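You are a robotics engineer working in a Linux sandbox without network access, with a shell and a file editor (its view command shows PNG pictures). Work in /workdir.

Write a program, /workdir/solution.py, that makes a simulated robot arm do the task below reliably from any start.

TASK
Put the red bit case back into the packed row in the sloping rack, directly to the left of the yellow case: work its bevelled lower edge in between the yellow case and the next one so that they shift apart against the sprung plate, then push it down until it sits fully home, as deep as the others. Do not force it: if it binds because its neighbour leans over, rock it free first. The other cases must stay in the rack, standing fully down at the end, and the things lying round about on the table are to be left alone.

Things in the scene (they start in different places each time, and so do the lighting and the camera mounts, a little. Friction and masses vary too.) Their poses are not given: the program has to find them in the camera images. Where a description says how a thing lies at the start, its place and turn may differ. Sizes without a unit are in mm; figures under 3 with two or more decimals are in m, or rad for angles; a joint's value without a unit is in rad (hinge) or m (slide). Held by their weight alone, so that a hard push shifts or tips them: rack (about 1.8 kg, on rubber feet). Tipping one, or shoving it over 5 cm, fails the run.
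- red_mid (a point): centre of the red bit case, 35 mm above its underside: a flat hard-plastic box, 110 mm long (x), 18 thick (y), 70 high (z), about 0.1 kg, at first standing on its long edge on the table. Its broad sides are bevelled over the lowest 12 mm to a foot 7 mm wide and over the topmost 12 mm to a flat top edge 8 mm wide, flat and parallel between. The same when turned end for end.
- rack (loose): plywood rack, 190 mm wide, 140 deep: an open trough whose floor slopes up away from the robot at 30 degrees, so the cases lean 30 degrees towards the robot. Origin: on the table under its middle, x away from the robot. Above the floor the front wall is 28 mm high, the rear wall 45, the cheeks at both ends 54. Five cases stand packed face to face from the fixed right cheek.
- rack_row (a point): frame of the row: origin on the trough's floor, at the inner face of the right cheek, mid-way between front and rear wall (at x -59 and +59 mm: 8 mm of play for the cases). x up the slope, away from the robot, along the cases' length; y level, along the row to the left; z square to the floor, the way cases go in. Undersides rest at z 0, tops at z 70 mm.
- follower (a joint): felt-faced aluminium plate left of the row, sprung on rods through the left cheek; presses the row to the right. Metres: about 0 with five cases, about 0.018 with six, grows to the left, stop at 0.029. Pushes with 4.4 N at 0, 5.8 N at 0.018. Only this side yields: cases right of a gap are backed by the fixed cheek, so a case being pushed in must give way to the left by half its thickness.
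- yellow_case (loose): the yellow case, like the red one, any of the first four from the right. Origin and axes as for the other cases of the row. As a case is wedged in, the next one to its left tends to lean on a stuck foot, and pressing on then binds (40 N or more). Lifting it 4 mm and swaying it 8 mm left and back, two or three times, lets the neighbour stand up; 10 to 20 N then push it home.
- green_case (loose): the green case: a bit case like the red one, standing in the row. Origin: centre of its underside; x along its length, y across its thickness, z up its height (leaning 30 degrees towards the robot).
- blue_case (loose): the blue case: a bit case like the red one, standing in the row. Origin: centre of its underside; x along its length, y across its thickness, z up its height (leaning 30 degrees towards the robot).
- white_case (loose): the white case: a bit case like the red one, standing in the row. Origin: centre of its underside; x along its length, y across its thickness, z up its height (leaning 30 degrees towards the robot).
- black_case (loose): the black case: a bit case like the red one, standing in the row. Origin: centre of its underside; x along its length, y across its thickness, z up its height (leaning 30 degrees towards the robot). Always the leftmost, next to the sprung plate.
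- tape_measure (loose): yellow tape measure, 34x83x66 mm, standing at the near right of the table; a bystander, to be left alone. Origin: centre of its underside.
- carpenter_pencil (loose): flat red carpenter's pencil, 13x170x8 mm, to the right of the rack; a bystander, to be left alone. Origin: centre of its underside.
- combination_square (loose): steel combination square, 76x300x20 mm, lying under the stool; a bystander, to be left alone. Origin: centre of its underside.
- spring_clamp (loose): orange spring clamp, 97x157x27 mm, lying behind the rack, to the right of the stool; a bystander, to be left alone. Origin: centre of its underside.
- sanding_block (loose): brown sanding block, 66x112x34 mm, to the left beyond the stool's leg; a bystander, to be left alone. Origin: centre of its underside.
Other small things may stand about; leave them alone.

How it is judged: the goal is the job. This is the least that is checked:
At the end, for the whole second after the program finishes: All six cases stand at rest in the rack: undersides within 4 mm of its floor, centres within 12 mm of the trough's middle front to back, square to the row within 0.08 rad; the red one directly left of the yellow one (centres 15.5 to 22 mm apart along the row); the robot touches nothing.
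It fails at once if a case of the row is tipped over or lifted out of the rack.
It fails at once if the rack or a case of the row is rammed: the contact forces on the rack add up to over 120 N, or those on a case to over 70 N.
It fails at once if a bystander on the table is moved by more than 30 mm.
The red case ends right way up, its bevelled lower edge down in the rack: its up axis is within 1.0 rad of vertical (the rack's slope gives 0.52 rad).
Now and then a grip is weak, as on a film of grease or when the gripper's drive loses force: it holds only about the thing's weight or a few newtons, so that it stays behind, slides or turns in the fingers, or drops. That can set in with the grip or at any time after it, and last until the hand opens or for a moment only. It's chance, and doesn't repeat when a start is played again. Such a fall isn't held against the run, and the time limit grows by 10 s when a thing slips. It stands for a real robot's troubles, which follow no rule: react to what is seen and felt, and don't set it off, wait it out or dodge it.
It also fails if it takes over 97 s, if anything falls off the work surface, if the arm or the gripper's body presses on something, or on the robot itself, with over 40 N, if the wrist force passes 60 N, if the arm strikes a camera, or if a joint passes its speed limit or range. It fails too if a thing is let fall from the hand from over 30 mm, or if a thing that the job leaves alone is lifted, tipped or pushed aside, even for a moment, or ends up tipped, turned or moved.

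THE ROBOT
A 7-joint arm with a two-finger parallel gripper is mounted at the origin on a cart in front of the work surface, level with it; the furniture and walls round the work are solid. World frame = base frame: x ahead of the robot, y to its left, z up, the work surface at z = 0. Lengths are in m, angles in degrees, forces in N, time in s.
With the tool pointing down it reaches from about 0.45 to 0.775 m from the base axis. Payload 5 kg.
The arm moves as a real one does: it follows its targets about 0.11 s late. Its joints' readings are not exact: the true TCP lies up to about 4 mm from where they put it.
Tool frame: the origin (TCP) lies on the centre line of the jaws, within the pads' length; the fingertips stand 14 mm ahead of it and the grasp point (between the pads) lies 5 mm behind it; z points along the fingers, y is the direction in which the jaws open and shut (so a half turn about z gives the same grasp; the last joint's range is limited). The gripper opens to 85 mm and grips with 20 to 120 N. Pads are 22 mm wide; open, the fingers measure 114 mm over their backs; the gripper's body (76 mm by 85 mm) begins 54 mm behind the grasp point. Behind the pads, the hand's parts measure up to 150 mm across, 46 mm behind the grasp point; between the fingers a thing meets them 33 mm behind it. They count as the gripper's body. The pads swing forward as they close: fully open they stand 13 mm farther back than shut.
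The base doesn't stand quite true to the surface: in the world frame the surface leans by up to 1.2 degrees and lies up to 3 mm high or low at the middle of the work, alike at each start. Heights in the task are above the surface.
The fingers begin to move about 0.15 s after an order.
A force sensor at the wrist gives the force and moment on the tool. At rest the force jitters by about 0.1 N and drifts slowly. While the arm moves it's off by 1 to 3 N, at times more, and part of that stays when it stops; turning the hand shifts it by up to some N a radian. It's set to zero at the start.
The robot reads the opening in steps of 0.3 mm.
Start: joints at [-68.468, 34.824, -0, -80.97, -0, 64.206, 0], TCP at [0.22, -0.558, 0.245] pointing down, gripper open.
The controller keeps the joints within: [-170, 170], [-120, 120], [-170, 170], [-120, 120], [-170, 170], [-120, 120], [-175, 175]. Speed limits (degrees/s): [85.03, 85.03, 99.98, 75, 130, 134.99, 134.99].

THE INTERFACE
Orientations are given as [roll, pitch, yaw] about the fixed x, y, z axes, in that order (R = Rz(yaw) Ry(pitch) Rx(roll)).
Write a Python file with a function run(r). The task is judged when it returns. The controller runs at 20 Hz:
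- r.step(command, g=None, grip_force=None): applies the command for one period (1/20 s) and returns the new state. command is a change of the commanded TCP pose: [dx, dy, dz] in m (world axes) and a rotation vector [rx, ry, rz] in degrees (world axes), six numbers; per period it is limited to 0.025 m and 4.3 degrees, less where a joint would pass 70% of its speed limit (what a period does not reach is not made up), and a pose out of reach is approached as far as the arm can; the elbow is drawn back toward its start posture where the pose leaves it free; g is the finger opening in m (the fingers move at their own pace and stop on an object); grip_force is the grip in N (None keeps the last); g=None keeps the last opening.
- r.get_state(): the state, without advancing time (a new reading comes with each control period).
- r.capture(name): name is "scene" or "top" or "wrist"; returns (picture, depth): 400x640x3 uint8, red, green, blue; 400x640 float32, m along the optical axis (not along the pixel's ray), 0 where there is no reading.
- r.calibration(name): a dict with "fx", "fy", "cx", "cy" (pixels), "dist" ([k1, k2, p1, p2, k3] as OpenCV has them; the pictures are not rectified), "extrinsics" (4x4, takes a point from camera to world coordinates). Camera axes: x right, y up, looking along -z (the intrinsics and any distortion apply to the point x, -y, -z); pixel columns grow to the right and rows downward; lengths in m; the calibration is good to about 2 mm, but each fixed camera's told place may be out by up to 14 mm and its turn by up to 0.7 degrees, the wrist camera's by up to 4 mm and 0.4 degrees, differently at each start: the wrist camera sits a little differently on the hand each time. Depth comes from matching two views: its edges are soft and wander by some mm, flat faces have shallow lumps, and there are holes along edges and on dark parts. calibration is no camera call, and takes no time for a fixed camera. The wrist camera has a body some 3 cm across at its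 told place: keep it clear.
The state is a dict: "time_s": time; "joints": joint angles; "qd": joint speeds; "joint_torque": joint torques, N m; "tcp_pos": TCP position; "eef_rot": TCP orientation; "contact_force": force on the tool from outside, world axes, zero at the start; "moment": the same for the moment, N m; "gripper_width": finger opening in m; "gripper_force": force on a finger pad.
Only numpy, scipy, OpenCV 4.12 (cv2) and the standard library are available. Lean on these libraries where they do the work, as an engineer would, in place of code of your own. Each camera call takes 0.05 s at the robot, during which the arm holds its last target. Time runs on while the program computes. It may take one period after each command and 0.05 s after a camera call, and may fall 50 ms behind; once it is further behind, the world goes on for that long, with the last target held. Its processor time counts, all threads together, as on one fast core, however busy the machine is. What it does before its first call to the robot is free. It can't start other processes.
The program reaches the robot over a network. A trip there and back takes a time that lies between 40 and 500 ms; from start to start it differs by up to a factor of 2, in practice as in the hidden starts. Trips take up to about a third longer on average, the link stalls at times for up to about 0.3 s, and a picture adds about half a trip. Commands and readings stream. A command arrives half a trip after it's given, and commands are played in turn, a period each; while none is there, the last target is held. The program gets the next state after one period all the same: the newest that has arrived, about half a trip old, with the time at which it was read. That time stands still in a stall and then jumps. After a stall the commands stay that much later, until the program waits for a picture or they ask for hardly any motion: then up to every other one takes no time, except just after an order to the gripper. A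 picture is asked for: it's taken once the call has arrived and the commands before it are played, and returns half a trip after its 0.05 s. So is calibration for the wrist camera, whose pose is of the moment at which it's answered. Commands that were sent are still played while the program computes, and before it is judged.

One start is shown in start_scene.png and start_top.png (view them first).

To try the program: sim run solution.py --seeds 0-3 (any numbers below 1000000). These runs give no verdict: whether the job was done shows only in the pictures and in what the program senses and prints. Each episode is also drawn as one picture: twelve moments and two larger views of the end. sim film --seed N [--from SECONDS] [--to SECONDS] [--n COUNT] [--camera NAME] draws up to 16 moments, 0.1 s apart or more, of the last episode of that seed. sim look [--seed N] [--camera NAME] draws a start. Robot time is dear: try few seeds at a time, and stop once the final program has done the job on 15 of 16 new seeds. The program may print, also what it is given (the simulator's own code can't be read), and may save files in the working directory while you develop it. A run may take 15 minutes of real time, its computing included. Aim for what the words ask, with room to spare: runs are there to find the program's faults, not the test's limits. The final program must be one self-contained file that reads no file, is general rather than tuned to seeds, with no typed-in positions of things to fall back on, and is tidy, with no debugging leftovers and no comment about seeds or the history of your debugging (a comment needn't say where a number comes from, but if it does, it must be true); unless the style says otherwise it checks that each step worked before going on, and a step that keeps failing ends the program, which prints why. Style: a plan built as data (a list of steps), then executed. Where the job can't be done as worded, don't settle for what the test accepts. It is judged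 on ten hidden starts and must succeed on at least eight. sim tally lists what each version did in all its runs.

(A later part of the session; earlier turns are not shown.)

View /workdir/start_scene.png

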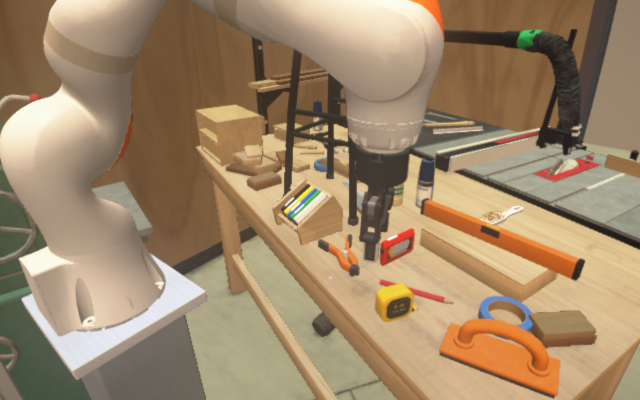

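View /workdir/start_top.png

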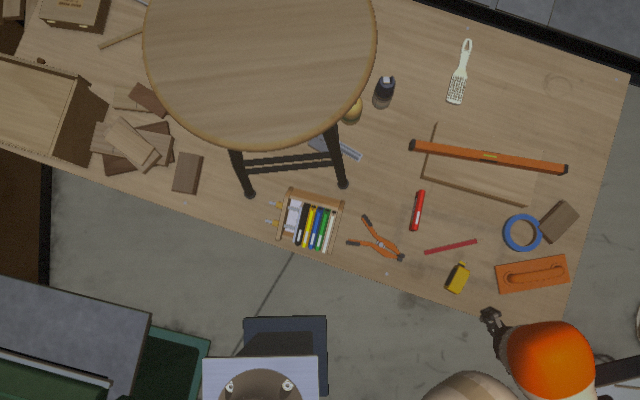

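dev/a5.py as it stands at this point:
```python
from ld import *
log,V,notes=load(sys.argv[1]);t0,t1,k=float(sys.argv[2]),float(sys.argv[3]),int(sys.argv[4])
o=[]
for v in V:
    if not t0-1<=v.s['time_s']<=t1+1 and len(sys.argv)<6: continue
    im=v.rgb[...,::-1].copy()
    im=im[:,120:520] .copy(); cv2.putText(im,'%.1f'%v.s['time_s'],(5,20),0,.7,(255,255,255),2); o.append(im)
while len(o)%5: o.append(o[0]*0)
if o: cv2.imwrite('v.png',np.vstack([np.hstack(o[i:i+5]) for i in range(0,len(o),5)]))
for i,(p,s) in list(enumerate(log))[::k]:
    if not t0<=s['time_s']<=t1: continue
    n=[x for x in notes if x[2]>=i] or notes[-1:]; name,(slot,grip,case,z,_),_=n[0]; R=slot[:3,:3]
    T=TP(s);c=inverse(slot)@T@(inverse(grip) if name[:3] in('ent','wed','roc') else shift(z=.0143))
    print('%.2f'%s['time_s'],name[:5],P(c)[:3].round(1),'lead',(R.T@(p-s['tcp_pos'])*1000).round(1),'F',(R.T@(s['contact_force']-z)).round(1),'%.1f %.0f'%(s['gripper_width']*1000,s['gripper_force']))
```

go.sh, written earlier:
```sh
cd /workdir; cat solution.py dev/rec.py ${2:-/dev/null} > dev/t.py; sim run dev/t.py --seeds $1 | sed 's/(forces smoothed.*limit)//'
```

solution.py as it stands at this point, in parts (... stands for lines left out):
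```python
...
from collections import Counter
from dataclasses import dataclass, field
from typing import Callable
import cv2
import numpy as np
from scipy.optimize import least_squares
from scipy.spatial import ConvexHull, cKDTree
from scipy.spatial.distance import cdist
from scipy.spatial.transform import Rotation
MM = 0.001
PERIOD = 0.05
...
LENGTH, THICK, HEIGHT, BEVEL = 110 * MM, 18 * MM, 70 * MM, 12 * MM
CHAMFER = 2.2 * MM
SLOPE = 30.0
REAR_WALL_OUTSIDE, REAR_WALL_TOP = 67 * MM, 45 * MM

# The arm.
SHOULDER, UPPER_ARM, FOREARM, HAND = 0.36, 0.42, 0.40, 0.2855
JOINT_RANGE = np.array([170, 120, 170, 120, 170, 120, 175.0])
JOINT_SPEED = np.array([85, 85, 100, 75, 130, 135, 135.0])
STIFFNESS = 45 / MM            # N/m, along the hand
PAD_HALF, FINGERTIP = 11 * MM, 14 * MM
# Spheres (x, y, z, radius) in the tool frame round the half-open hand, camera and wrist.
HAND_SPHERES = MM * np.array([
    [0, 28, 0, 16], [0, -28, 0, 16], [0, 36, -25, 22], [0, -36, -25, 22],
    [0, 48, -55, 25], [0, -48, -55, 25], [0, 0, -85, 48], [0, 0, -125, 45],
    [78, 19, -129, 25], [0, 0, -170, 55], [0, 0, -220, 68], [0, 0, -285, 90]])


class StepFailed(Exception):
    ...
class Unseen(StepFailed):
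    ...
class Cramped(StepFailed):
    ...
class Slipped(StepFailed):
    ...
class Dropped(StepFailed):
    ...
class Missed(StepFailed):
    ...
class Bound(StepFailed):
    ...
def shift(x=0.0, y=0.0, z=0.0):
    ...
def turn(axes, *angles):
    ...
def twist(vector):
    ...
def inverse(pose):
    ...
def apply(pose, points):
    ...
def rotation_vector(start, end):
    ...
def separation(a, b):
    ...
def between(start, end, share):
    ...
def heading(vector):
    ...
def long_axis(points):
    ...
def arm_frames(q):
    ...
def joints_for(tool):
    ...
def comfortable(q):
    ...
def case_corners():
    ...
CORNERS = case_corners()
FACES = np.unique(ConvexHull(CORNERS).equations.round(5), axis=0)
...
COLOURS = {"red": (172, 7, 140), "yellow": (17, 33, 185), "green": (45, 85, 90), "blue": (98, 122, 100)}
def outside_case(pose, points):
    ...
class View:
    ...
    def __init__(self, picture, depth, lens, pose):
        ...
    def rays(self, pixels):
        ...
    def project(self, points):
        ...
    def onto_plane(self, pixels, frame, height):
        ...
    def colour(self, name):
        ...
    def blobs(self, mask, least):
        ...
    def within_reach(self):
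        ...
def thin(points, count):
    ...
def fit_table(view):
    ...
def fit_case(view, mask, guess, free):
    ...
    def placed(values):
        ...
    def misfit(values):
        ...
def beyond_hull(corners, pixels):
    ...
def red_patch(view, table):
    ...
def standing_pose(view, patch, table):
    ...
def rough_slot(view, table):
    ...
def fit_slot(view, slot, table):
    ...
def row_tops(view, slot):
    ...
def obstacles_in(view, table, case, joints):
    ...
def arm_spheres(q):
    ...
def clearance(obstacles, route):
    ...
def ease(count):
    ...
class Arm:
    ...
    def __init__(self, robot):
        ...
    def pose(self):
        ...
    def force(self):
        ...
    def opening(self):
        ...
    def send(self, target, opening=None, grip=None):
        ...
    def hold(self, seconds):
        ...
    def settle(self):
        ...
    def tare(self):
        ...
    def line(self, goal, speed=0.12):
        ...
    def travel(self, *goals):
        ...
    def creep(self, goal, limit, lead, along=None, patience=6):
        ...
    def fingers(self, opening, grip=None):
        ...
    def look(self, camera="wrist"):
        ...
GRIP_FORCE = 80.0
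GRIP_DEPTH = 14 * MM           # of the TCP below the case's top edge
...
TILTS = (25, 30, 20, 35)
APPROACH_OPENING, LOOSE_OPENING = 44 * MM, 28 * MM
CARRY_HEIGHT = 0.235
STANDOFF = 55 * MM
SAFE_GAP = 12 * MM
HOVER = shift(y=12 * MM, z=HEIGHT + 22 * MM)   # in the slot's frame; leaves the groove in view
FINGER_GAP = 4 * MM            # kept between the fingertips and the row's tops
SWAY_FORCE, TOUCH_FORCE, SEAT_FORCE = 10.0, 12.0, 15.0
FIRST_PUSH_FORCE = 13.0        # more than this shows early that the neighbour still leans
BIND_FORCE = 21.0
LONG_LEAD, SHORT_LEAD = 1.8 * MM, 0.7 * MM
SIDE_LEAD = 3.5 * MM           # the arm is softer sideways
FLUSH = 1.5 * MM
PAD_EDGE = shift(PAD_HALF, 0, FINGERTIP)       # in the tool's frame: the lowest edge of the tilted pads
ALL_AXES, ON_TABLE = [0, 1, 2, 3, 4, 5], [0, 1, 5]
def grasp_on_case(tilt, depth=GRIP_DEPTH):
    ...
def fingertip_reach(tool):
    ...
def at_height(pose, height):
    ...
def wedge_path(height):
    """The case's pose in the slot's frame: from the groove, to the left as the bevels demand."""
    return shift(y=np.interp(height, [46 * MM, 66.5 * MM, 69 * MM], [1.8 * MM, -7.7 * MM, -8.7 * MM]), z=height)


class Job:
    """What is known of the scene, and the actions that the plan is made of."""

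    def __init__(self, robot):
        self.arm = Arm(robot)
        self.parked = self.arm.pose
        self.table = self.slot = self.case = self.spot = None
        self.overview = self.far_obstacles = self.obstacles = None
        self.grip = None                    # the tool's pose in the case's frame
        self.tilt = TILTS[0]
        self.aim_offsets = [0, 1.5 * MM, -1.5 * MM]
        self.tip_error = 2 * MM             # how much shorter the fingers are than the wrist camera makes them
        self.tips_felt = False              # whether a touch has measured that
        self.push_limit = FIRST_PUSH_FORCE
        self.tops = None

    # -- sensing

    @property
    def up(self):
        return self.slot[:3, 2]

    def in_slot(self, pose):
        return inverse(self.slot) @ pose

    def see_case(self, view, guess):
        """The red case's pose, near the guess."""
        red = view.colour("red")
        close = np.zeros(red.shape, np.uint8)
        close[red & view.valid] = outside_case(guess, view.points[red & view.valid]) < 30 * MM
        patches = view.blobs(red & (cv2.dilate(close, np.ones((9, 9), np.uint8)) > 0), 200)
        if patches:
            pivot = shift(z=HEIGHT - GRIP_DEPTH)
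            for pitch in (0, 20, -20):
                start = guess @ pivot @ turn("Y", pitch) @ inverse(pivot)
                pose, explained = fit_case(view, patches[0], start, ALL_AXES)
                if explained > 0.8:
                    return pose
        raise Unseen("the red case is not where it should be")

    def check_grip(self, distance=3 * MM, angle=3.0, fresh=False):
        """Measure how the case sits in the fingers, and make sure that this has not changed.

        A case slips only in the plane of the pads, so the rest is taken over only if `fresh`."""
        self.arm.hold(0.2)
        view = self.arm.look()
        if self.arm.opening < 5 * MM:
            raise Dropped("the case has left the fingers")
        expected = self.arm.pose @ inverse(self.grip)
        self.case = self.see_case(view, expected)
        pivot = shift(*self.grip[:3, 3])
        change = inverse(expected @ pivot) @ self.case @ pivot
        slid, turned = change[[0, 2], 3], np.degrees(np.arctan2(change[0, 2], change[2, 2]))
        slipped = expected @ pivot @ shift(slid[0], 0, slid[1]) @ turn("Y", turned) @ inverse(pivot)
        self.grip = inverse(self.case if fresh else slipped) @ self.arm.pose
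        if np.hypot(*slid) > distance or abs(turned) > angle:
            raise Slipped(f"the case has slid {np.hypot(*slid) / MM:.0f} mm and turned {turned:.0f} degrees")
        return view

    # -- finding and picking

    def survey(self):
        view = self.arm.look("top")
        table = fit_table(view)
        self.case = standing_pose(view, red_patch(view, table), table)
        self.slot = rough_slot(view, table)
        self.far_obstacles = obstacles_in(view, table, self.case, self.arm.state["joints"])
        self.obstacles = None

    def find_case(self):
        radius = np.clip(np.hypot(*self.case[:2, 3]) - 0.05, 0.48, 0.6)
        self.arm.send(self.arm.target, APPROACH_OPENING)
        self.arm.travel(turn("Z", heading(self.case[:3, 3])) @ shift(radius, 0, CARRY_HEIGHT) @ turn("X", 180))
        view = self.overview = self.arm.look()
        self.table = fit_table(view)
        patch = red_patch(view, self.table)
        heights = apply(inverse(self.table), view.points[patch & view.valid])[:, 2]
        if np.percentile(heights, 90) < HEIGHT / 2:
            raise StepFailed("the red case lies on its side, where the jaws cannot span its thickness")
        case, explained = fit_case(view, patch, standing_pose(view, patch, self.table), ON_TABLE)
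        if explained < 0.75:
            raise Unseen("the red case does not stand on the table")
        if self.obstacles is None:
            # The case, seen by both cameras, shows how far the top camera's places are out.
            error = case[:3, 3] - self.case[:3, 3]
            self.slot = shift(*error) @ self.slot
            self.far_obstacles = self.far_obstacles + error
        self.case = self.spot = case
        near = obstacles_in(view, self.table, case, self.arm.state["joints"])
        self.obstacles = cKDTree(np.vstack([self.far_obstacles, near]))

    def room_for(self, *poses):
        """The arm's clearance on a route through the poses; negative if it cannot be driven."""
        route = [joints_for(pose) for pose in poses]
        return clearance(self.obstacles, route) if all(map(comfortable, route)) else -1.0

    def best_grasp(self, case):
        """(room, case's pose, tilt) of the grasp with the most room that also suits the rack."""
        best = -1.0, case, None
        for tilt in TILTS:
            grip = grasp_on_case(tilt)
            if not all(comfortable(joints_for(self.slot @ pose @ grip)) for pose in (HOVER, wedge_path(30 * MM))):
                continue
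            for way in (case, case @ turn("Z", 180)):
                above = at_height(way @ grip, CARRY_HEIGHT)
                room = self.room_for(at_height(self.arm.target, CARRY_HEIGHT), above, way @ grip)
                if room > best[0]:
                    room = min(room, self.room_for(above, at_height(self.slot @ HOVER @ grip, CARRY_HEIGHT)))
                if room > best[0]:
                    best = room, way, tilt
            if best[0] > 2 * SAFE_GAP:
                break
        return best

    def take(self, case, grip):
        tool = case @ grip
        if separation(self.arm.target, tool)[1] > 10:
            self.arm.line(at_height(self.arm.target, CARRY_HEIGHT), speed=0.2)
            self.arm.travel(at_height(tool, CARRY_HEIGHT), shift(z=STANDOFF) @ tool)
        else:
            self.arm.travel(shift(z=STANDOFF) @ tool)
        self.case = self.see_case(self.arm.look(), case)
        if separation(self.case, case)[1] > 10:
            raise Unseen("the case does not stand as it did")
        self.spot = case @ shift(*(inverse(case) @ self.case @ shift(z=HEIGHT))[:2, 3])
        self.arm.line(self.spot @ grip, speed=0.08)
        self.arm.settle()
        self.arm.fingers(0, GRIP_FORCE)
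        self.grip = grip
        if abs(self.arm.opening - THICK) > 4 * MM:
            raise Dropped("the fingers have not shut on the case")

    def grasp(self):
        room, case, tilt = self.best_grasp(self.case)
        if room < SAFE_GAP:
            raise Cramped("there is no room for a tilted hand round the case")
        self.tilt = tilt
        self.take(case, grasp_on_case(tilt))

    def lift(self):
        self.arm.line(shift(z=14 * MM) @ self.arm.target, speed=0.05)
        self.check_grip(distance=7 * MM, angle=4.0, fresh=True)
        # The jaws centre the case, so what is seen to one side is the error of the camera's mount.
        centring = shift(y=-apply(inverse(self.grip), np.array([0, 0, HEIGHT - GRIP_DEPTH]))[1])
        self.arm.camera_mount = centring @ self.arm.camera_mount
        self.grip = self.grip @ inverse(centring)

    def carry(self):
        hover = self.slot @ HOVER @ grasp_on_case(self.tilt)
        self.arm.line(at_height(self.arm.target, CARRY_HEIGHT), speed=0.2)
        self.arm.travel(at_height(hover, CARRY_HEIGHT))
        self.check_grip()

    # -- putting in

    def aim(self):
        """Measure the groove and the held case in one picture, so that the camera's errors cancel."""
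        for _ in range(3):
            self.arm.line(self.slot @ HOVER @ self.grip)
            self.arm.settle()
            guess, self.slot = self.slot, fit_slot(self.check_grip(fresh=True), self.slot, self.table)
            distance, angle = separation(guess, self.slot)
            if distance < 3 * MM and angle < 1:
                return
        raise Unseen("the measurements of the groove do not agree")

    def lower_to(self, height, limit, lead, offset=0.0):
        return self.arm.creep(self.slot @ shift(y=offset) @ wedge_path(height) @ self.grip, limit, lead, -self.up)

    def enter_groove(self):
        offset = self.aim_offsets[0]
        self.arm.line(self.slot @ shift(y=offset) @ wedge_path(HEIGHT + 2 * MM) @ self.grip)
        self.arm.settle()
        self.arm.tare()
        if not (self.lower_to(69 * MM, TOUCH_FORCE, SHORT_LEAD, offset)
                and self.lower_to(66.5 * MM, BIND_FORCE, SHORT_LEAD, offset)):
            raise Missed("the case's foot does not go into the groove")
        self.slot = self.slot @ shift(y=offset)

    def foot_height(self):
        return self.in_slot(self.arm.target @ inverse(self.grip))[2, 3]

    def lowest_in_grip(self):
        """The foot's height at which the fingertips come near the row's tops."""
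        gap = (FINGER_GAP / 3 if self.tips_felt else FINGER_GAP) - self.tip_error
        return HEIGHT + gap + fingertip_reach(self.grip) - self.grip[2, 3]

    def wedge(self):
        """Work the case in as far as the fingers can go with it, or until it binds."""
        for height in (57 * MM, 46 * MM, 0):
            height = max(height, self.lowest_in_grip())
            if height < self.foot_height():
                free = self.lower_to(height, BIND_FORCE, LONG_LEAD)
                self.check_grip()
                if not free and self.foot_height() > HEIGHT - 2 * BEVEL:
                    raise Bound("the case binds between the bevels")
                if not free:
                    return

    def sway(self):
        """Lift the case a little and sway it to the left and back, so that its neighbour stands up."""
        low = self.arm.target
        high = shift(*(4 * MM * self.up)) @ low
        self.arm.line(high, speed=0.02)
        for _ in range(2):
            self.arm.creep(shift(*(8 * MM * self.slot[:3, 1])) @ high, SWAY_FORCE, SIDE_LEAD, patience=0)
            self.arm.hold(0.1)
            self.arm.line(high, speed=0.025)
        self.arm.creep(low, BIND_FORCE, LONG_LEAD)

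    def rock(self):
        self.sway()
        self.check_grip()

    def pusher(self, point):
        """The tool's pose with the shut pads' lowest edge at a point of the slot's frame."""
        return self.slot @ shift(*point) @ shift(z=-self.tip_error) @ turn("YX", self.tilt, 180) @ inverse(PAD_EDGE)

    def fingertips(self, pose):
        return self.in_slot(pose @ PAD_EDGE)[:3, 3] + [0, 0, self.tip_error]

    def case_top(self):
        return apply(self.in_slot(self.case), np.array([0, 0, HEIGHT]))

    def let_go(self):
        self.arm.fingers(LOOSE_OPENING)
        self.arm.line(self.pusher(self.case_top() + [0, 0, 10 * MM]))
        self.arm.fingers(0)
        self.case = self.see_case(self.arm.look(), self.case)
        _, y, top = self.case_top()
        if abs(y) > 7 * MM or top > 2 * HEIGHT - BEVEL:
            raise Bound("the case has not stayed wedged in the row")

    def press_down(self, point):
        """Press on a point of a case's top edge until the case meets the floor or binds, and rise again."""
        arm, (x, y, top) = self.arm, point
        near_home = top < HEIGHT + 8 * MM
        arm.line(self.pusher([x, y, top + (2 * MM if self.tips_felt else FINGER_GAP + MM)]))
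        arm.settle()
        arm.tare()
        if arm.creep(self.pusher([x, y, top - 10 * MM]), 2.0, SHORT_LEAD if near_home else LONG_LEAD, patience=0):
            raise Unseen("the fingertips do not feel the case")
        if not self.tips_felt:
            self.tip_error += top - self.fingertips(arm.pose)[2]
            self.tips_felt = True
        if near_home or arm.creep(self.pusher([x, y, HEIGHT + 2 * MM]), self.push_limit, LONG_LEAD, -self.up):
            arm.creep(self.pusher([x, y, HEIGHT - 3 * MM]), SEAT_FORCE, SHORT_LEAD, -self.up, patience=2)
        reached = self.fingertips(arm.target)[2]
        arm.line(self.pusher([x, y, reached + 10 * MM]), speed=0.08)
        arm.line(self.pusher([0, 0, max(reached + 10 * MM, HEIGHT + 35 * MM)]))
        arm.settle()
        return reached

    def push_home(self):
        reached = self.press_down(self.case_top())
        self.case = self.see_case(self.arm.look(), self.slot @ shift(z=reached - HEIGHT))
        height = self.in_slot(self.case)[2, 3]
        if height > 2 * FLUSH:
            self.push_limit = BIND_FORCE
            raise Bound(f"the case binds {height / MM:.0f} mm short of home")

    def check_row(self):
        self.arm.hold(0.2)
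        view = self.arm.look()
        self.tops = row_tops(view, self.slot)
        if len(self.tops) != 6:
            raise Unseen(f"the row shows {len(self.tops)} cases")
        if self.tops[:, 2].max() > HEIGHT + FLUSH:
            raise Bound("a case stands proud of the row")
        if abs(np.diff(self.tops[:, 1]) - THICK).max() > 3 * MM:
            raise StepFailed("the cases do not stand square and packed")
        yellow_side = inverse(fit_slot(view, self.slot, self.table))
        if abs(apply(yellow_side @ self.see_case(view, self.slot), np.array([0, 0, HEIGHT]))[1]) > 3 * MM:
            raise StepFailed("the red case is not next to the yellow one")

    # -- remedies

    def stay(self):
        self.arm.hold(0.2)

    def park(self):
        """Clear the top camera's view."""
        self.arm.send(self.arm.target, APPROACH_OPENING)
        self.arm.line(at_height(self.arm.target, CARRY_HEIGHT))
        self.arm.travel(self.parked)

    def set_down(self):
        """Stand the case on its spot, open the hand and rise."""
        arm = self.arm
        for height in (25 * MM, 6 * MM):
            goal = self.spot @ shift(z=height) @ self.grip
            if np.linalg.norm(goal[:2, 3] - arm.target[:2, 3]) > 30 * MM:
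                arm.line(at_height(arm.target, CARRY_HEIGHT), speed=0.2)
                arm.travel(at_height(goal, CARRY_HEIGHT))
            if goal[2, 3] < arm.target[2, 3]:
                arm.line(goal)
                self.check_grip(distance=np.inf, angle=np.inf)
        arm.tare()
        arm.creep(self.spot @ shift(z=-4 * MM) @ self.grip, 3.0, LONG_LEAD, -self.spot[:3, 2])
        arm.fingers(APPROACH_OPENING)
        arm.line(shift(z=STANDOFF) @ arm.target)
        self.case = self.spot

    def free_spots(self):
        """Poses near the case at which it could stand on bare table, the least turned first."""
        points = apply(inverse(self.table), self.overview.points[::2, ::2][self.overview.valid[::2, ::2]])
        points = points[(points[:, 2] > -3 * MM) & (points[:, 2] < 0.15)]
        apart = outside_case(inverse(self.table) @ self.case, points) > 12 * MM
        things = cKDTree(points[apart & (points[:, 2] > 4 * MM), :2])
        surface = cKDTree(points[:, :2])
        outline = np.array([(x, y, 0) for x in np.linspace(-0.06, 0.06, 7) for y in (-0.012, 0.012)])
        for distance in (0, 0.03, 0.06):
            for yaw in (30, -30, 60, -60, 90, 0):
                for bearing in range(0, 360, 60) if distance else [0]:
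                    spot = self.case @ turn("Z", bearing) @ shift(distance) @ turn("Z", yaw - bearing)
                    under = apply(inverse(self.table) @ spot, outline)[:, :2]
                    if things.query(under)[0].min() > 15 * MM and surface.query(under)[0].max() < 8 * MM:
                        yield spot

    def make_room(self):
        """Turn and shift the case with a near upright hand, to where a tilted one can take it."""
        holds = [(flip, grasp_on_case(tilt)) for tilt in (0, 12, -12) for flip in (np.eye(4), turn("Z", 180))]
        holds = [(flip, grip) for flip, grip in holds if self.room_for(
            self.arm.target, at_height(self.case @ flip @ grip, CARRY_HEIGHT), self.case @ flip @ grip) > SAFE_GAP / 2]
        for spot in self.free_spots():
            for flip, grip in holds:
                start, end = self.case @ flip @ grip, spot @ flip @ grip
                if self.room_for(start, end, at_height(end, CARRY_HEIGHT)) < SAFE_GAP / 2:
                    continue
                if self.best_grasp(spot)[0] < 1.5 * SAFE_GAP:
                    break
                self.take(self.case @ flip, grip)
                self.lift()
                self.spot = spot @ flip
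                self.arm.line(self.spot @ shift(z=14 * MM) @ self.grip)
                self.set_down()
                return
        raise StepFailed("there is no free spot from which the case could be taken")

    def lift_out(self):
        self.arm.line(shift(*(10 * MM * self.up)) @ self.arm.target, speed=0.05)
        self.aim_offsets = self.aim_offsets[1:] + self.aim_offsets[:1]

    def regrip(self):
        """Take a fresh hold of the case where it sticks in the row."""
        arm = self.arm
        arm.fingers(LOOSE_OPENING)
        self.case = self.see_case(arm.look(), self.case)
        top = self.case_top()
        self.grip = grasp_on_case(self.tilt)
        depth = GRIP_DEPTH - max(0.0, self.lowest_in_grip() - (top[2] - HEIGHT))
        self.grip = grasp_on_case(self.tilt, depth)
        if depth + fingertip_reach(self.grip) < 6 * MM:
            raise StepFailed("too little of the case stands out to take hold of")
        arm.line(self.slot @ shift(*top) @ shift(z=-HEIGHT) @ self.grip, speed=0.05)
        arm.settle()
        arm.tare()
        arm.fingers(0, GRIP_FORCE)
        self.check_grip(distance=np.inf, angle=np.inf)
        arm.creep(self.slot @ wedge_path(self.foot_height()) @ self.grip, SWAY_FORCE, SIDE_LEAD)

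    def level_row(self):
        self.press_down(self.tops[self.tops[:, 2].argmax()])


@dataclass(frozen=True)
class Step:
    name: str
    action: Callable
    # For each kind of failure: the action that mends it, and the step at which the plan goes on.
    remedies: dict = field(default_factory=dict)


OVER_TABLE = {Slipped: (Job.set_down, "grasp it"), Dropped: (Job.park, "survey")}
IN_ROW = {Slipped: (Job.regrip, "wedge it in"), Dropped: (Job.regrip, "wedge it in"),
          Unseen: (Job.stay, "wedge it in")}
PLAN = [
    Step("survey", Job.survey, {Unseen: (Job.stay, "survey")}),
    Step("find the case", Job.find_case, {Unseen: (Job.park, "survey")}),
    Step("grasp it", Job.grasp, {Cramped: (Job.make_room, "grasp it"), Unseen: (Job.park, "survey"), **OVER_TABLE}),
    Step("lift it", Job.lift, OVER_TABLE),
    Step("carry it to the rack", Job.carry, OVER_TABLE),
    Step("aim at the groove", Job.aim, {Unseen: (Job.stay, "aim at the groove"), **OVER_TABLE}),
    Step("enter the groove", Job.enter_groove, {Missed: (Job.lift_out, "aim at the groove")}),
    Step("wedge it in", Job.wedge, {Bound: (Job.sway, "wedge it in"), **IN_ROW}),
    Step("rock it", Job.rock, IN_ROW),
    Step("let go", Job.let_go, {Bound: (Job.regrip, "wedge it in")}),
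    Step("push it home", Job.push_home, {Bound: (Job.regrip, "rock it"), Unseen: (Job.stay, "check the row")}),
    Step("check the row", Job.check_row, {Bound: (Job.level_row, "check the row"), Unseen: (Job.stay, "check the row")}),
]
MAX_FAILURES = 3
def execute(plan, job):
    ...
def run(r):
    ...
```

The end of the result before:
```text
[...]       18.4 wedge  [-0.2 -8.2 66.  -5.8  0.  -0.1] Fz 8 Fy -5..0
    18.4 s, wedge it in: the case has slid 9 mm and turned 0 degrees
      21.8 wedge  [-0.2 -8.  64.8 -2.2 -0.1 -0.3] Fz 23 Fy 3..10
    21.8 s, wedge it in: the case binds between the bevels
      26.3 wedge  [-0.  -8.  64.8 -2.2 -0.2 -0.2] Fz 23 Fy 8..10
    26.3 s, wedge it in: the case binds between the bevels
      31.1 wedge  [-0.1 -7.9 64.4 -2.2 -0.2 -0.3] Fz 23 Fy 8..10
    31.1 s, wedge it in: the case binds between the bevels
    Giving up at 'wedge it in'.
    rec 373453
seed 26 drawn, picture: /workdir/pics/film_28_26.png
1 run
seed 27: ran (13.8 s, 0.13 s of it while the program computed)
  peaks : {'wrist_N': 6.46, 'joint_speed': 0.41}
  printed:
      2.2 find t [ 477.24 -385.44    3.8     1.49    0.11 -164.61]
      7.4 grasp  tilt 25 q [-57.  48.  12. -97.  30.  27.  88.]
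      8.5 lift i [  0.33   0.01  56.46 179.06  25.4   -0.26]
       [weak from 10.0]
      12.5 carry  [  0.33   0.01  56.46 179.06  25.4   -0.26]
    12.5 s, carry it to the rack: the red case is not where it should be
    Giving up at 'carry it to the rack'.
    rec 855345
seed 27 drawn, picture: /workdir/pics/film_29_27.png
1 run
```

```bash
cd /workdir/dev; python3 a5.py 373453 16.5 23 3; sim film --seed 27 --from 9.5 --to 13 --n 12
```

View /workdir/dev/v.png

View /workdir/pics/film_29_27.png

```text
16.54 enter [ 0.  -8.3 67.3] lead [ 0.   0.6 -0.8] F [ 0.1 -4.6  5.3] 15.8 80
16.72 wedge [-0.1 -8.1 75.4] lead [ 0.1  1.  -1.5] F [ 0.1 -4.7  5.7] 15.8 80
16.88 wedge [-0.2 -7.8 74.6] lead [ 0.1  1.  -1.5] F [ 0.  -5.1  6.1] 15.8 80
17.02 wedge [-0.  -7.  73.6] lead [ 0.   0.8 -1.6] F [ 0.9 -0.   1.5] 20.4 0
17.18 wedge [-0.  -6.5 72.5] lead [-0.   0.7 -1.4] F [ 1.  -0.1  1.3] 20.4 0
17.33 wedge [-0.1 -6.1 71.6] lead [ 0.   0.8 -1.6] F [ 0.7 -0.2  1.2] 20.4 0
17.48 wedge [-0.1 -5.6 70.6] lead [ 0.   0.7 -1.4] F [ 0.7 -0.2  1.2] 20.4 0
17.62 wedge [-0.  -5.2 69.6] lead [-0.   0.8 -1.7] F [ 0.6 -0.4  1.5] 20.4 0
17.78 wedge [-0.  -4.7 68.6] lead [-0.   0.7 -1.4] F [ 0.7 -0.7  1.3] 20.4 0
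17.92 wedge [-0.  -4.3 67.7] lead [-0.   0.8 -1.7] F [ 0.6 -0.6  1.5] 20.4 0
18.08 wedge [-0.  -3.8 66.6] lead [-0.   0.5 -1. ] F [ 0.9 -1.6  4.4] 20.4 2
18.43 wedge [-0.1 -3.5 65.7] lead [ 0.   0.2 -0.1] F [ 1.  -3.   8.4] 20.4 5
18.57 wedge [-0.3 -2.7 56.2] lead [ 0.   0.3 -0.1] F [ 0.2 -2.9  7.2] 20.4 5
18.73 wedge [-0.3 -2.4 56.1] lead [-0.  0.  0.] F [-0.1  0.1 -0. ] 27.8 0
19.08 wedge [-0.3 -2.4 56.2] lead [-0.  -0.2  2.4] F [ 0.   0.  -0.2] 28.1 0
19.23 wedge [-0.3 -2.7 57.6] lead [-0.1 -0.6  6. ] F [ 0.1  0.2 -0.6] 28.1 0
19.37 wedge [-0.3 -3.6 61.7] lead [-0.  -0.3  4.2] F [-0.2 -0.1 -0. ] 28.1 0
19.53 wedge [-0.1 -4.2 65.4] lead [-0.1 -0.1  0.5] F [0.2 0.2 0.4] 28.1 0
19.68 wedge [-0.2 -4.4 65.9] lead [-0. -0.  0.] F [-0.   0.1  0.1] 28.1 0
19.83 wedge [-0.2 -4.4 65.9] lead [-0. -0.  0.] F [ 0. -0.  0.] 28.1 0
19.98 wedge [-0.2 -4.4 65.9] lead [0. 0. 0.] F [-0.  -0.1 -0.1] 28.1 0
20.13 wedge [-0.1 -4.5 66. ] lead [-0.1  0.1  0. ] F [ 0.6 -4.6  2.8] 15.8 81
20.27 wedge [-0.2 -4.6 66. ] lead [0.  0.2 0. ] F [ 0.2 -3.1  1.9] 15.8 80
20.43 wedge [-0.2 -4.6 66. ] lead [-0.   0.2 -0. ] F [ 0.3 -3.1  2. ] 15.8 80
20.77 wedge [-0.2 -4.6 66. ] lead [ 0.1 -1.3 -0. ] F [ 0.3 -3.   2. ] 15.8 80
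20.93 wedge [-0.1 -5.5 66. ] lead [ 0.3 -1.8 -0.4] F [-0.6  3.4  2.1] 15.8 79
21.07 wedge [-0.1 -6.6 65.9] lead [ 0.3 -0.1 -1.5] F [-0.   9.3 15.8] 15.8 79
21.22 wedge [-0.2 -6.3 65.1] lead [ 0.3 -0.4 -0.7] F [-0.2  9.8 22. ] 15.8 80
21.38 wedge [-0.2 -6.  64.7] lead [ 0.4 -0.6 -0.3] F [ 0.   9.6 21.5] 15.8 80
21.52 wedge [-0.2 -6.1 64.7] lead [ 0.3 -0.6 -0.3] F [-0.1  9.6 22.3] 15.8 80
21.87 wedge [-0.2 -6.1 64.7] lead [ 0.3 -0.6 -0.2] F [-0.1  9.6 22.3] 15.8 80
22.03 wedge [-0.1 -6.  64.8] lead [ 0.4 -0.6  1.2] F [-0.8  9.3 16.9] 15.8 79
22.18 wedge [ 0.  -6.1 65.6] lead [ 0.3 -0.6  2.4] F [-1.6  7.1 -1.9] 15.8 77
22.32 wedge [ 0.2 -6.4 67.4] lead [0.1 0.5 1.1] F [-0.8  3.8 -1.1] 15.8 78
22.48 wedge [ 0.3 -6.3 68.3] lead [0.  2.7 0.1] F [-0.4 -0.3 -0.7] 15.8 78
22.63 wedge [ 0.3 -4.5 68.4] lead [0.  2.5 0. ] F [-0.4 -4.3  0.6] 15.8 79
22.78 wedge [ 0.2 -2.4 68.5] lead [ 0.1  2.9 -0. ] F [-0.2 -5.   4.5] 15.8 80
22.93 wedge [ 0.3 -0.5 68.5] lead [ 0.1  1.7 -0. ] F [-0.1 -4.6  4.6] 15.8 80
picture: /workdir/dev/pics/part_0_27.png
```

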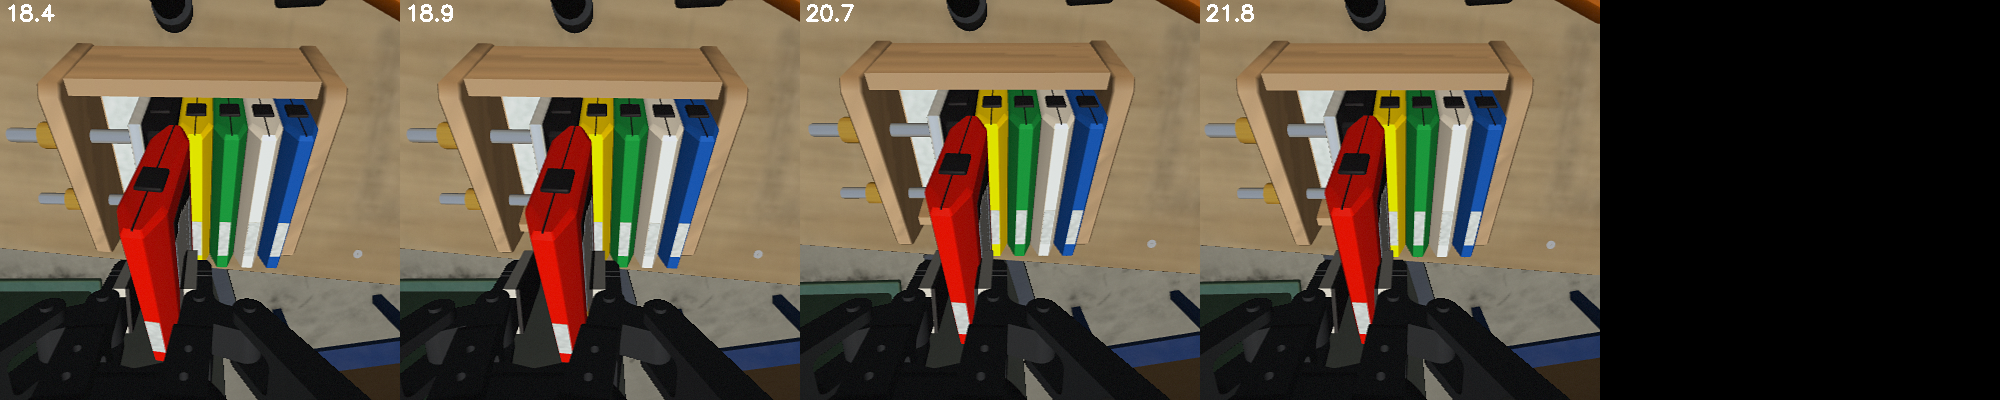

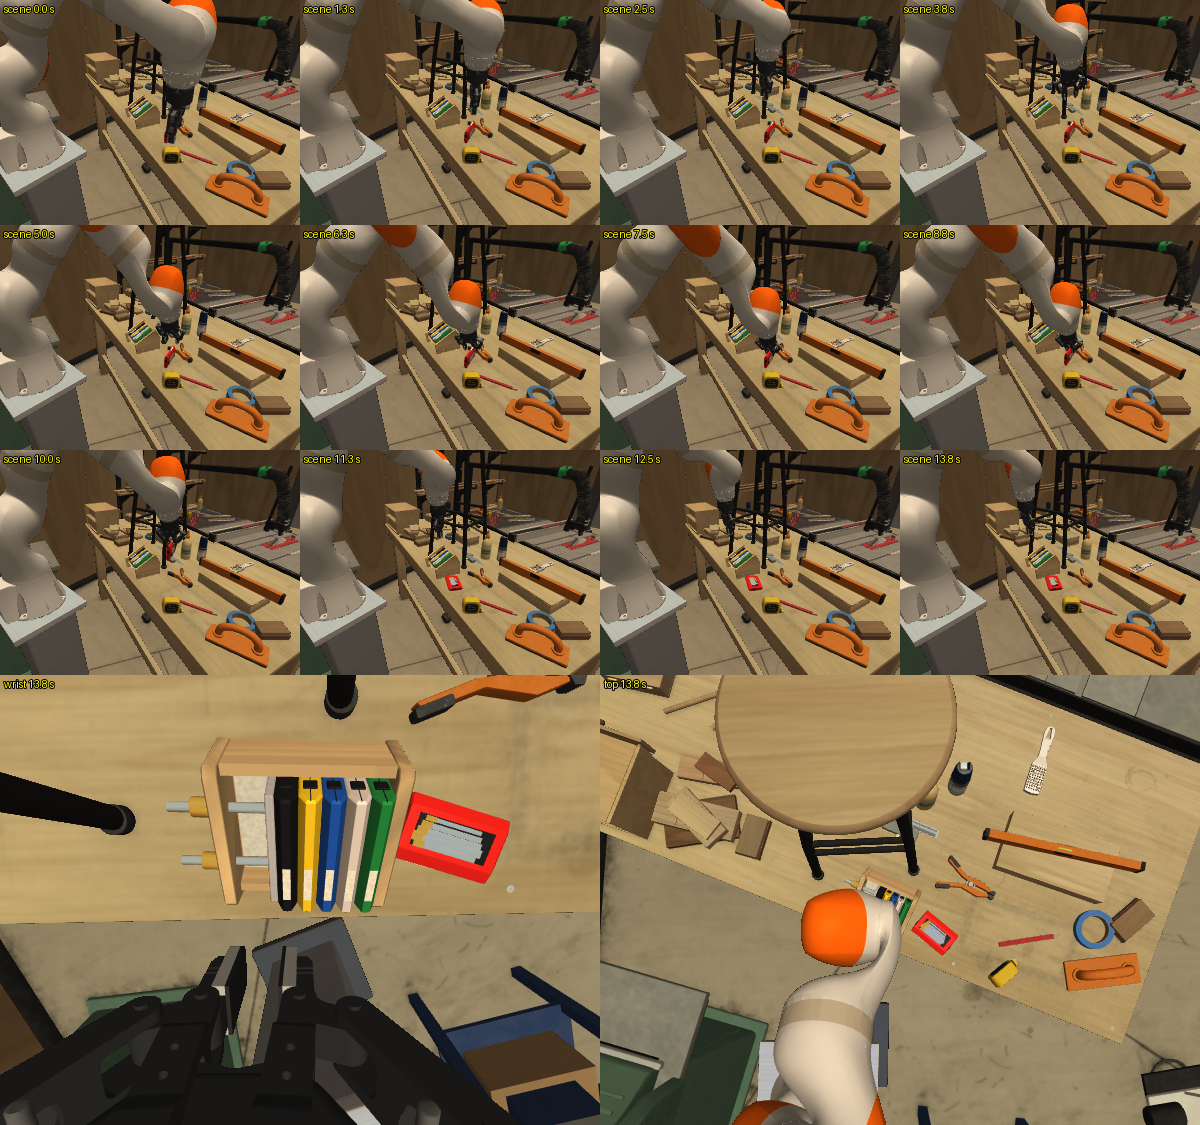

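```bash
cd /workdir; python3 - <<'E'
s=open('solution.py').read()
def rep(a,b):
    global s
    assert s.count(a)==1,(a,s.count(a)); s=s.replace(a,b)
rep('''        self.check_grip(distance=np.inf, angle=np.inf)
        arm.creep(self.slot''','''        # On the bevels alone the pads cannot set the case upright, so its lean is not worth following.
        self.check_grip(distance=np.inf, angle=np.inf, fresh=depth > GRIP_DEPTH - 3 * MM)
        arm.creep(self.slot''')
rep('''    def regrip(self):''','''    def give_way(self):
        """Yield to the left as far as the fixed side of the row pushes, then rock the case."""
        push = max(0.0, self.arm.force @ self.slot[:3, 1])
        self.slot = self.slot @ shift(y=min(push / SIDE_STIFFNESS, 2.5 * MM))
        self.lower_to(self.foot_height() + MM, np.inf, SIDE_LEAD)
        if push < 3:
            self.sway()

    def regrip(self):''')
rep('"""Yield to the left as far as the fixed side of the row pushes, then rock the case."""','"""Yield to the left if the fixed side of the row pushes back; if not, rock the case."""')
rep('{Bound: (Job.sway, "wedge it in")','{Bound: (Job.give_way, "wedge it in")')
rep("STIFFNESS = 45 / MM            # N/m, along the hand\n","STIFFNESS = 45 / MM            # N/m, along the hand\nSIDE_STIFFNESS = 4 / MM        # N/m, sideways at the foot of a held case\n")
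rep('''OVER_TABLE = {Slipped: (Job.set_down, "grasp it"), Dropped: (Job.park, "survey")}''','''OVER_TABLE = {Slipped: (Job.set_down, "grasp it"), Dropped: (Job.park, "survey"), Unseen: (Job.park, "survey")}''')
rep('''"grasp it"), Unseen: (Job.park, "survey"), **OVER_TABLE}''','''"grasp it"), **OVER_TABLE}''')
rep('''{Unseen: (Job.stay, "aim at the groove"), **OVER_TABLE}''','''{**OVER_TABLE, Unseen: (Job.stay, "aim at the groove")}''')
rep('''Dropped: (Job.park, "survey"), Unseen: (Job.park, "survey")}''','''Dropped: (Job.park, "survey")}''')
rep('''"grasp it"), **OVER_TABLE}''','''"grasp it"), Unseen: (Job.park, "survey"), **OVER_TABLE}''')
rep('Job.lift, OVER_TABLE)','Job.lift, {**OVER_TABLE, Unseen: (Job.set_down, "grasp it")})')
rep('Job.carry, OVER_TABLE)','Job.carry, {**OVER_TABLE, Unseen: (Job.set_down, "grasp it")})')
open('solution.py','w').write(s)
E
(echo "WHERE='wedge';DELAY=2;WIDTH=0.0205"; cat dev/weak.py) > dev/x2.py; bash dev/go.sh 26 dev/x2.py; bash dev/go.sh 30-37 | grep -v -e find -e lift\ i -e carry\ \  -e drawn
```

```text
seed 26: ran (47.04 s, 0.54 s of it while the program computed)
  peaks : {'wrist_N': 25.33, 'joint_speed': 0.4}
  printed:
      2.0 find t [ 489.15 -408.28    7.51   -0.9     0.55   61.82]
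      6.5 grasp  tilt 25 q [-54.  59.   8. -70.  19.  61.  58.]
      7.4 lift i [   0.16    0.01   55.54 -178.77   25.29    0.85]
      10.8 carry  [   0.22    0.01   55.52 -178.76   25.31    0.85]
      13.5 aim at [ 510.5  -219.31   47.91   -0.84  -30.77  -16.51]
      16.5 enter  [ 0.1 11.6 92.2 -0.   0.2  0.4] Fz 5 Fy -5..1
       [weak from 16.5]
      18.3 wedge  [-0.1 -8.1 65.8 -5.7 -0.   0. ] Fz 7 Fy -5..0
    18.3 s, wedge it in: the case has slid 8 mm and turned -0 degrees
      27.9 wedge  [-0.2  0.8 33.3 -0.4  0.1  0.1] Fz 9 Fy -8..-4
      32.6 rock i [-0.3  0.9 33.3 -0.3  0.1  0.1] Fz 9 Fy -9..-4
      34.2 let go [-0.  -0.  33.4 -1.6 -0.1  0.2] Fz 5 Fy -8..1
      45.2 push i [-1.5  1.3  0.2  1.4  0.   0.1] Fz 25 Fy -0..1
      45.6 check  [[-70.7, -53.1, -35.7, -18.0, -0.5, 16.7], [70.0, 70.4, 70.4, 70.4, 70.3, 70.9]] tip 4.7
    The red case is home, left of the yellow one.
    rec 373453
seed 26 drawn, picture: /workdir/pics/film_30_26.png
1 run
seed 30: ran (57.64 s, 0.42 s of it while the program computed)
  peaks : {'wrist_N': 24.56, 'joint_speed': 0.43}
  printed:
      7.0 grasp  tilt 25 q [-62.  52.  10. -88.  28.  34.  86.]
      14.7 aim at [ 529.05 -157.45   45.25   -0.97  -31.17  -17.61]
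      18.1 enter  [ 0.  12.  92.  -0.2 -0.1 -0.3] Fz 6 Fy -5..1
      25.4 wedge  [-0.4  0.8 33.7 -0.3 -0.  -0.3] Fz 11 Fy -10..-5
      30.2 rock i [-0.2  1.3 33.6 -0.  -0.  -0.4] Fz 10 Fy -10..-5
      31.9 let go [-0.4 -0.5 33.7 -2.3  0.3 -0.5] Fz 5 Fy -7..0
      37.9 push i [-1.2 -0.  19.3  0.4 -0.1 -0.5] Fz 16 Fy -0..0
    37.9 s, push it home: the case binds 19 mm short of home
      46.2 rock i [-0.6  1.3 19.3  0.2  0.4 -0.4] Fz 2 Fy -7..-3
      48.2 let go [-0.8 -0.  18.7  0.3  0.4 -0.6] Fz 2 Fy -7..1
      55.6 push i [-1.4  0.8 -0.1  1.1  0.1 -0.6] Fz 24 Fy -1..1
      56.1 check  [[-53.2, -35.8, -18.0, -0.4, 17.2, 34.7], [70.2, 70.2, 70.3, 70.3, 70.3, 70.1]] tip 2.2
    The red case is home, left of the yellow one.
    rec 291756
seed 31: ran (59.47 s, 0.56 s of it while the program computed)
  peaks : {'wrist_N': 22.02, 'joint_speed': 0.38}
  printed:
      7.0 grasp  tilt 35 q [-65.  58.  14. -79.  31.  49.  65.]
      14.7 aim at [ 456.59 -324.58   48.16   -1.35  -30.71  -20.06]
      17.6 enter  [-0.1 12.  92.2  0.1 -0.1  0.1] Fz 10 Fy -2..1
      26.9 wedge  [-0.5  1.5 33.7  0.2  0.2 -0.3] Fz 23 Fy -8..-2
      31.8 rock i [-0.4  1.6 33.4  0.3  0.1 -0.3] Fz 17 Fy -9..-5
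      33.5 let go [-0.5  0.6 33.1 -0.   0.3 -0.1] Fz 7 Fy -7..1
      39.1 push i [-0.4  0.7 22.3  0.3 -0.1 -0. ] Fz 14 Fy -1..0
    39.1 s, push it home: the case binds 22 mm short of home
      47.3 rock i [-0.3  1.8 22.3  0.4  0.3 -0.1] Fz 8 Fy -8..5
      49.0 let go [-0.1  0.6 21.7  0.2  0.  -0.1] Fz 1 Fy -4..1
      57.5 push i [-1.6  1.9  0.2  1.5  0.2 -0.2] Fz 17 Fy -1..1
      57.9 check  [[-17.5, 0.2, 17.8, 35.4, 53.1, 71.1], [70.4, 70.5, 70.4, 70.1, 70.3, 70.0]] tip 1.3
    The red case is home, left of the yellow one.
    rec 106633
seed 32: ran (61.35 s, 0.51 s of it while the program computed)
  peaks : {'wrist_N': 22.08, 'joint_speed': 0.35}
  printed:
      7.0 grasp  tilt 25 q [-55.  52.   7. -85.  16.  58.  41.]
      14.3 aim at [ 504.05 -194.69   48.07   -0.76  -30.92  -22.89]
      17.7 enter  [-0.2 12.5 91.9  0.4  0.2 -0.3] Fz 7 Fy -3..1
      26.1 wedge  [-0.3  1.  33.8 -0.1  0.  -0.3] Fz 18 Fy -10..-4
      31.3 rock i [-0.2  1.4 33.7  0.2  0.1 -0.3] Fz 13 Fy -10..-4
      33.2 let go [-0.   0.6 33.7 -0.7 -0.  -0.3] Fz 7 Fy -7..1
      39.2 push i [-0.4  0.3 24.2 -0.6 -0.1 -0.2] Fz 14 Fy -1..0
    39.2 s, push it home: the case binds 24 mm short of home
      47.7 rock i [-0.5  0.6 24.2 -0.8  0.3 -0.4] Fz 7 Fy -7..-0
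      49.5 let go [-0.4  0.4 24.1 -0.7  0.1 -0.2] Fz 6 Fy -7..1
      59.4 push i [-0.7  2.  -0.2  1.7 -0.2 -0.4] Fz 22 Fy -4..1
      59.9 check  [[-53.0, -35.3, -17.6, 0.1, 17.6, 35.4], [70.4, 70.3, 70.4, 70.3, 70.5, 70.4]] tip 3.2
    The red case is home, left of the yellow one.
    rec 234302
seed 33: ran (43.89 s, 0.45 s of it while the program computed)
  peaks : {'wrist_N': 21.23, 'joint_speed': 0.57}
  printed:
      6.9 grasp  tilt 25 q [-33.  50.  -9. -92. -33.  30. -87.]
      14.1 aim at [ 502.1  -210.85   45.7    -0.88  -30.99  -23.43]
      17.3 enter  [ 0.2 12.1 91.8 -0.6 -0.1 -0.6] Fz 11 Fy -1..3
      24.3 wedge  [-0.3  1.  34.4 -0.3  0.1 -0.5] Fz 18 Fy -6..1
      28.8 rock i [-0.5  1.1 34.2 -0.2  0.2 -0.3] Fz 10 Fy -8..-4
      30.9 let go [-0.4  0.6 34.1 -0.9  0.2 -1. ] Fz 5 Fy -6..0
      42.0 push i [-1.7  1.5 -0.2  1.2 -0.4 -0.9] Fz 21 Fy -3..0
      42.4 check  [[-35.6, -17.6, 0.1, 18.0, 35.5, 53.6], [70.4, 70.4, 70.5, 70.6, 70.2, 70.1]] tip -0.6
    The red case is home, left of the yellow one.
    rec 519626
seed 34: ran (61.43 s, 0.58 s of it while the program computed)
  peaks : {'wrist_N': 24.22, 'joint_speed': 0.56}
  printed:
      7.9 grasp  tilt 25 q [ -29.   43.  -12. -110.  -46.   21.  -75.]
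      15.2 aim at [ 501.94 -133.23   46.3    -1.29  -30.68  -16.3 ]
      18.8 enter  [ 0.2 11.9 91.7 -0.3  0.1 -0.4] Fz 3 Fy -3..1
      26.4 wedge  [-0.3  1.2 34.9  0.1  0.1 -0.4] Fz 16 Fy -8..-4
      31.4 rock i [-0.4  1.3 34.9  0.   0.3 -0.3] Fz 8 Fy -9..-4
      33.3 let go [-0.5  0.2 35.  -1.3  0.5 -0.5] Fz 5 Fy -7..1
      40.1 push i [-1.2  0.4 20.6  0.2  0.2 -0.4] Fz 15 Fy -1..0
    40.1 s, push it home: the case binds 21 mm short of home
      48.7 rock i [-0.3  1.  20.3 -0.   0.1 -0.4] Fz 2 Fy -7..3
      50.5 let go [-0.3  0.4 20.3  0.   0.1 -0.4] Fz 2 Fy -7..1
      59.4 push i [-1.2  0.9 -0.6  0.5 -0.2 -0.6] Fz 24 Fy -1..0
      59.9 check  [[-52.7, -35.2, -17.5, 0.0, 17.6, 35.3], [70.0, 69.8, 69.9, 70.1, 69.8, 69.9]] tip 3.8
    The red case is home, left of the yellow one.
    rec 089779
seed 35: ran (51.56 s, 0.53 s of it while the program computed)
  peaks : {'wrist_N': 26.39, 'joint_speed': 0.57}
  printed:
      6.7 grasp  tilt 25 q [-44.  68.   7. -53.  12.  76.  42.]
      13.7 aim at [ 509.94 -178.08   43.67   -0.88  -30.78  -11.49]
      16.7 enter  [-0.  12.  91.7 -0.2 -0.1 -0.4] Fz 6 Fy -6..1
      22.8 wedge  [-0.1  1.  35.1 -0.1  0.1 -0.3] Fz 11 Fy -9..-5
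      27.2 rock i [-0.1  1.2 35.  -0.2  0.  -0.2] Fz 10 Fy -10..-4
      29.0 let go [-0.6 -1.1 34.5 -2.8  0.4 -0.3] Fz 5 Fy -6..1
      33.3 push i [-0.9 -1.1 24.4 -3.3 -0.  -0.2] Fz 15 Fy -0..0
    33.3 s, push it home: the case binds 24 mm short of home
      40.8 rock i [-0.2 -0.9 24.2 -3.3  0.  -0.4] Fz 8 Fy -10..2
      42.3 let go [-0.4 -1.1 23.8 -2.6  0.1 -0.2] Fz 8 Fy -0..2
      49.7 push i [-0.7  1.8 -0.1  2.5  0.  -0.4] Fz 26 Fy -3..0
      50.1 check  [[-36.2, -18.2, -0.9, 16.8, 34.2, 52.5], [70.1, 70.2, 70.2, 70.1, 70.3, 70.2]] tip 0.8
    The red case is home, left of the yellow one.
    rec 821765
seed 36: ran (68.0 s, 0.42 s of it while the program computed)
  peaks : {'wrist_N': 25.93, 'joint_speed': 0.57}
  printed:
      6.0 grasp  tilt 25 q [-54.  62.   3. -64.   4.  76.  14.]
    10.3 s, carry it to the rack: the case has slid 5 mm and turned 16 degrees
      22.6 grasp  tilt 25 q [-54.  62.   3. -64.   4.  76.  14.]
      28.3 aim at [ 495.33 -216.86   44.98   -1.05  -31.16  -21.33]
      31.3 enter  [-1.8 13.  91.6  0.2  0.4  0.3] Fz 10 Fy -6..1
      38.4 wedge  [-0.6  0.9 34.4  0.1  0.2 -0.1] Fz 26 Fy -12..-4
      43.3 rock i [-0.2  1.6 34.1  0.2 -0.1 -0.2] Fz 13 Fy -12..-3
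      44.9 let go [-0.3 -0.  33.8 -1.7  0.1  0.1] Fz 6 Fy -7..0
      49.2 push i [-0.5  0.5 25.5 -0.8 -0.   0.1] Fz 16 Fy -1..1
    49.2 s, push it home: the case binds 26 mm short of home
      56.8 rock i [-0.2  0.6 25.6 -0.9  0.1 -0.1] Fz 5 Fy -11..-3
      58.4 let go [-0.   0.1 25.4 -1.2 -0.1  0.1] Fz 6 Fy -5..1
      66.1 push i [ 0.1  2.2  0.2  2.1 -0.  -0.1] Fz 26 Fy -4..1
      66.5 check  [[-17.6, -0.1, 17.6, 35.0, 52.9, 70.7], [70.4, 70.5, 70.6, 70.6, 70.6, 70.6]] tip 0.0
    The red case is home, left of the yellow one.
    rec 716841
seed 37: ran (43.68 s, 0.49 s of it while the program computed)
  peaks : {'wrist_N': 20.12, 'joint_speed': 0.41}
  printed:
      7.2 grasp  tilt 25 q [-59.  52.  10. -89.  28.  36.  80.]
      13.8 aim at [ 516.26 -200.06   44.01   -1.34  -31.    -15.86]
      17.0 enter  [-0.2 11.3 89.6  0.4  0.4 -0.3] Fz 5 Fy -5..1
      24.1 wedge  [-0.5  1.  34.9 -0.1  0.4 -0.1] Fz 14 Fy -8..-5
      29.0 rock i [-0.4  1.2 34.8  0.   0.2 -0.1] Fz 9 Fy -9..-4
      30.8 let go [-0.1 -0.5 34.4 -2.2  0.1 -0. ] Fz 5 Fy -8..1
      41.7 push i [-1.4  1.9 -0.2  2.2 -0.1 -0.4] Fz 20 Fy -0..1
      42.2 check  [[-71.5, -54.0, -36.1, -18.4, -0.5, 16.9], [69.6, 69.8, 69.8, 69.8, 70.0, 69.9]] tip -0.0
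    The red case is home, left of the yellow one.
    rec 134097
8 run
```

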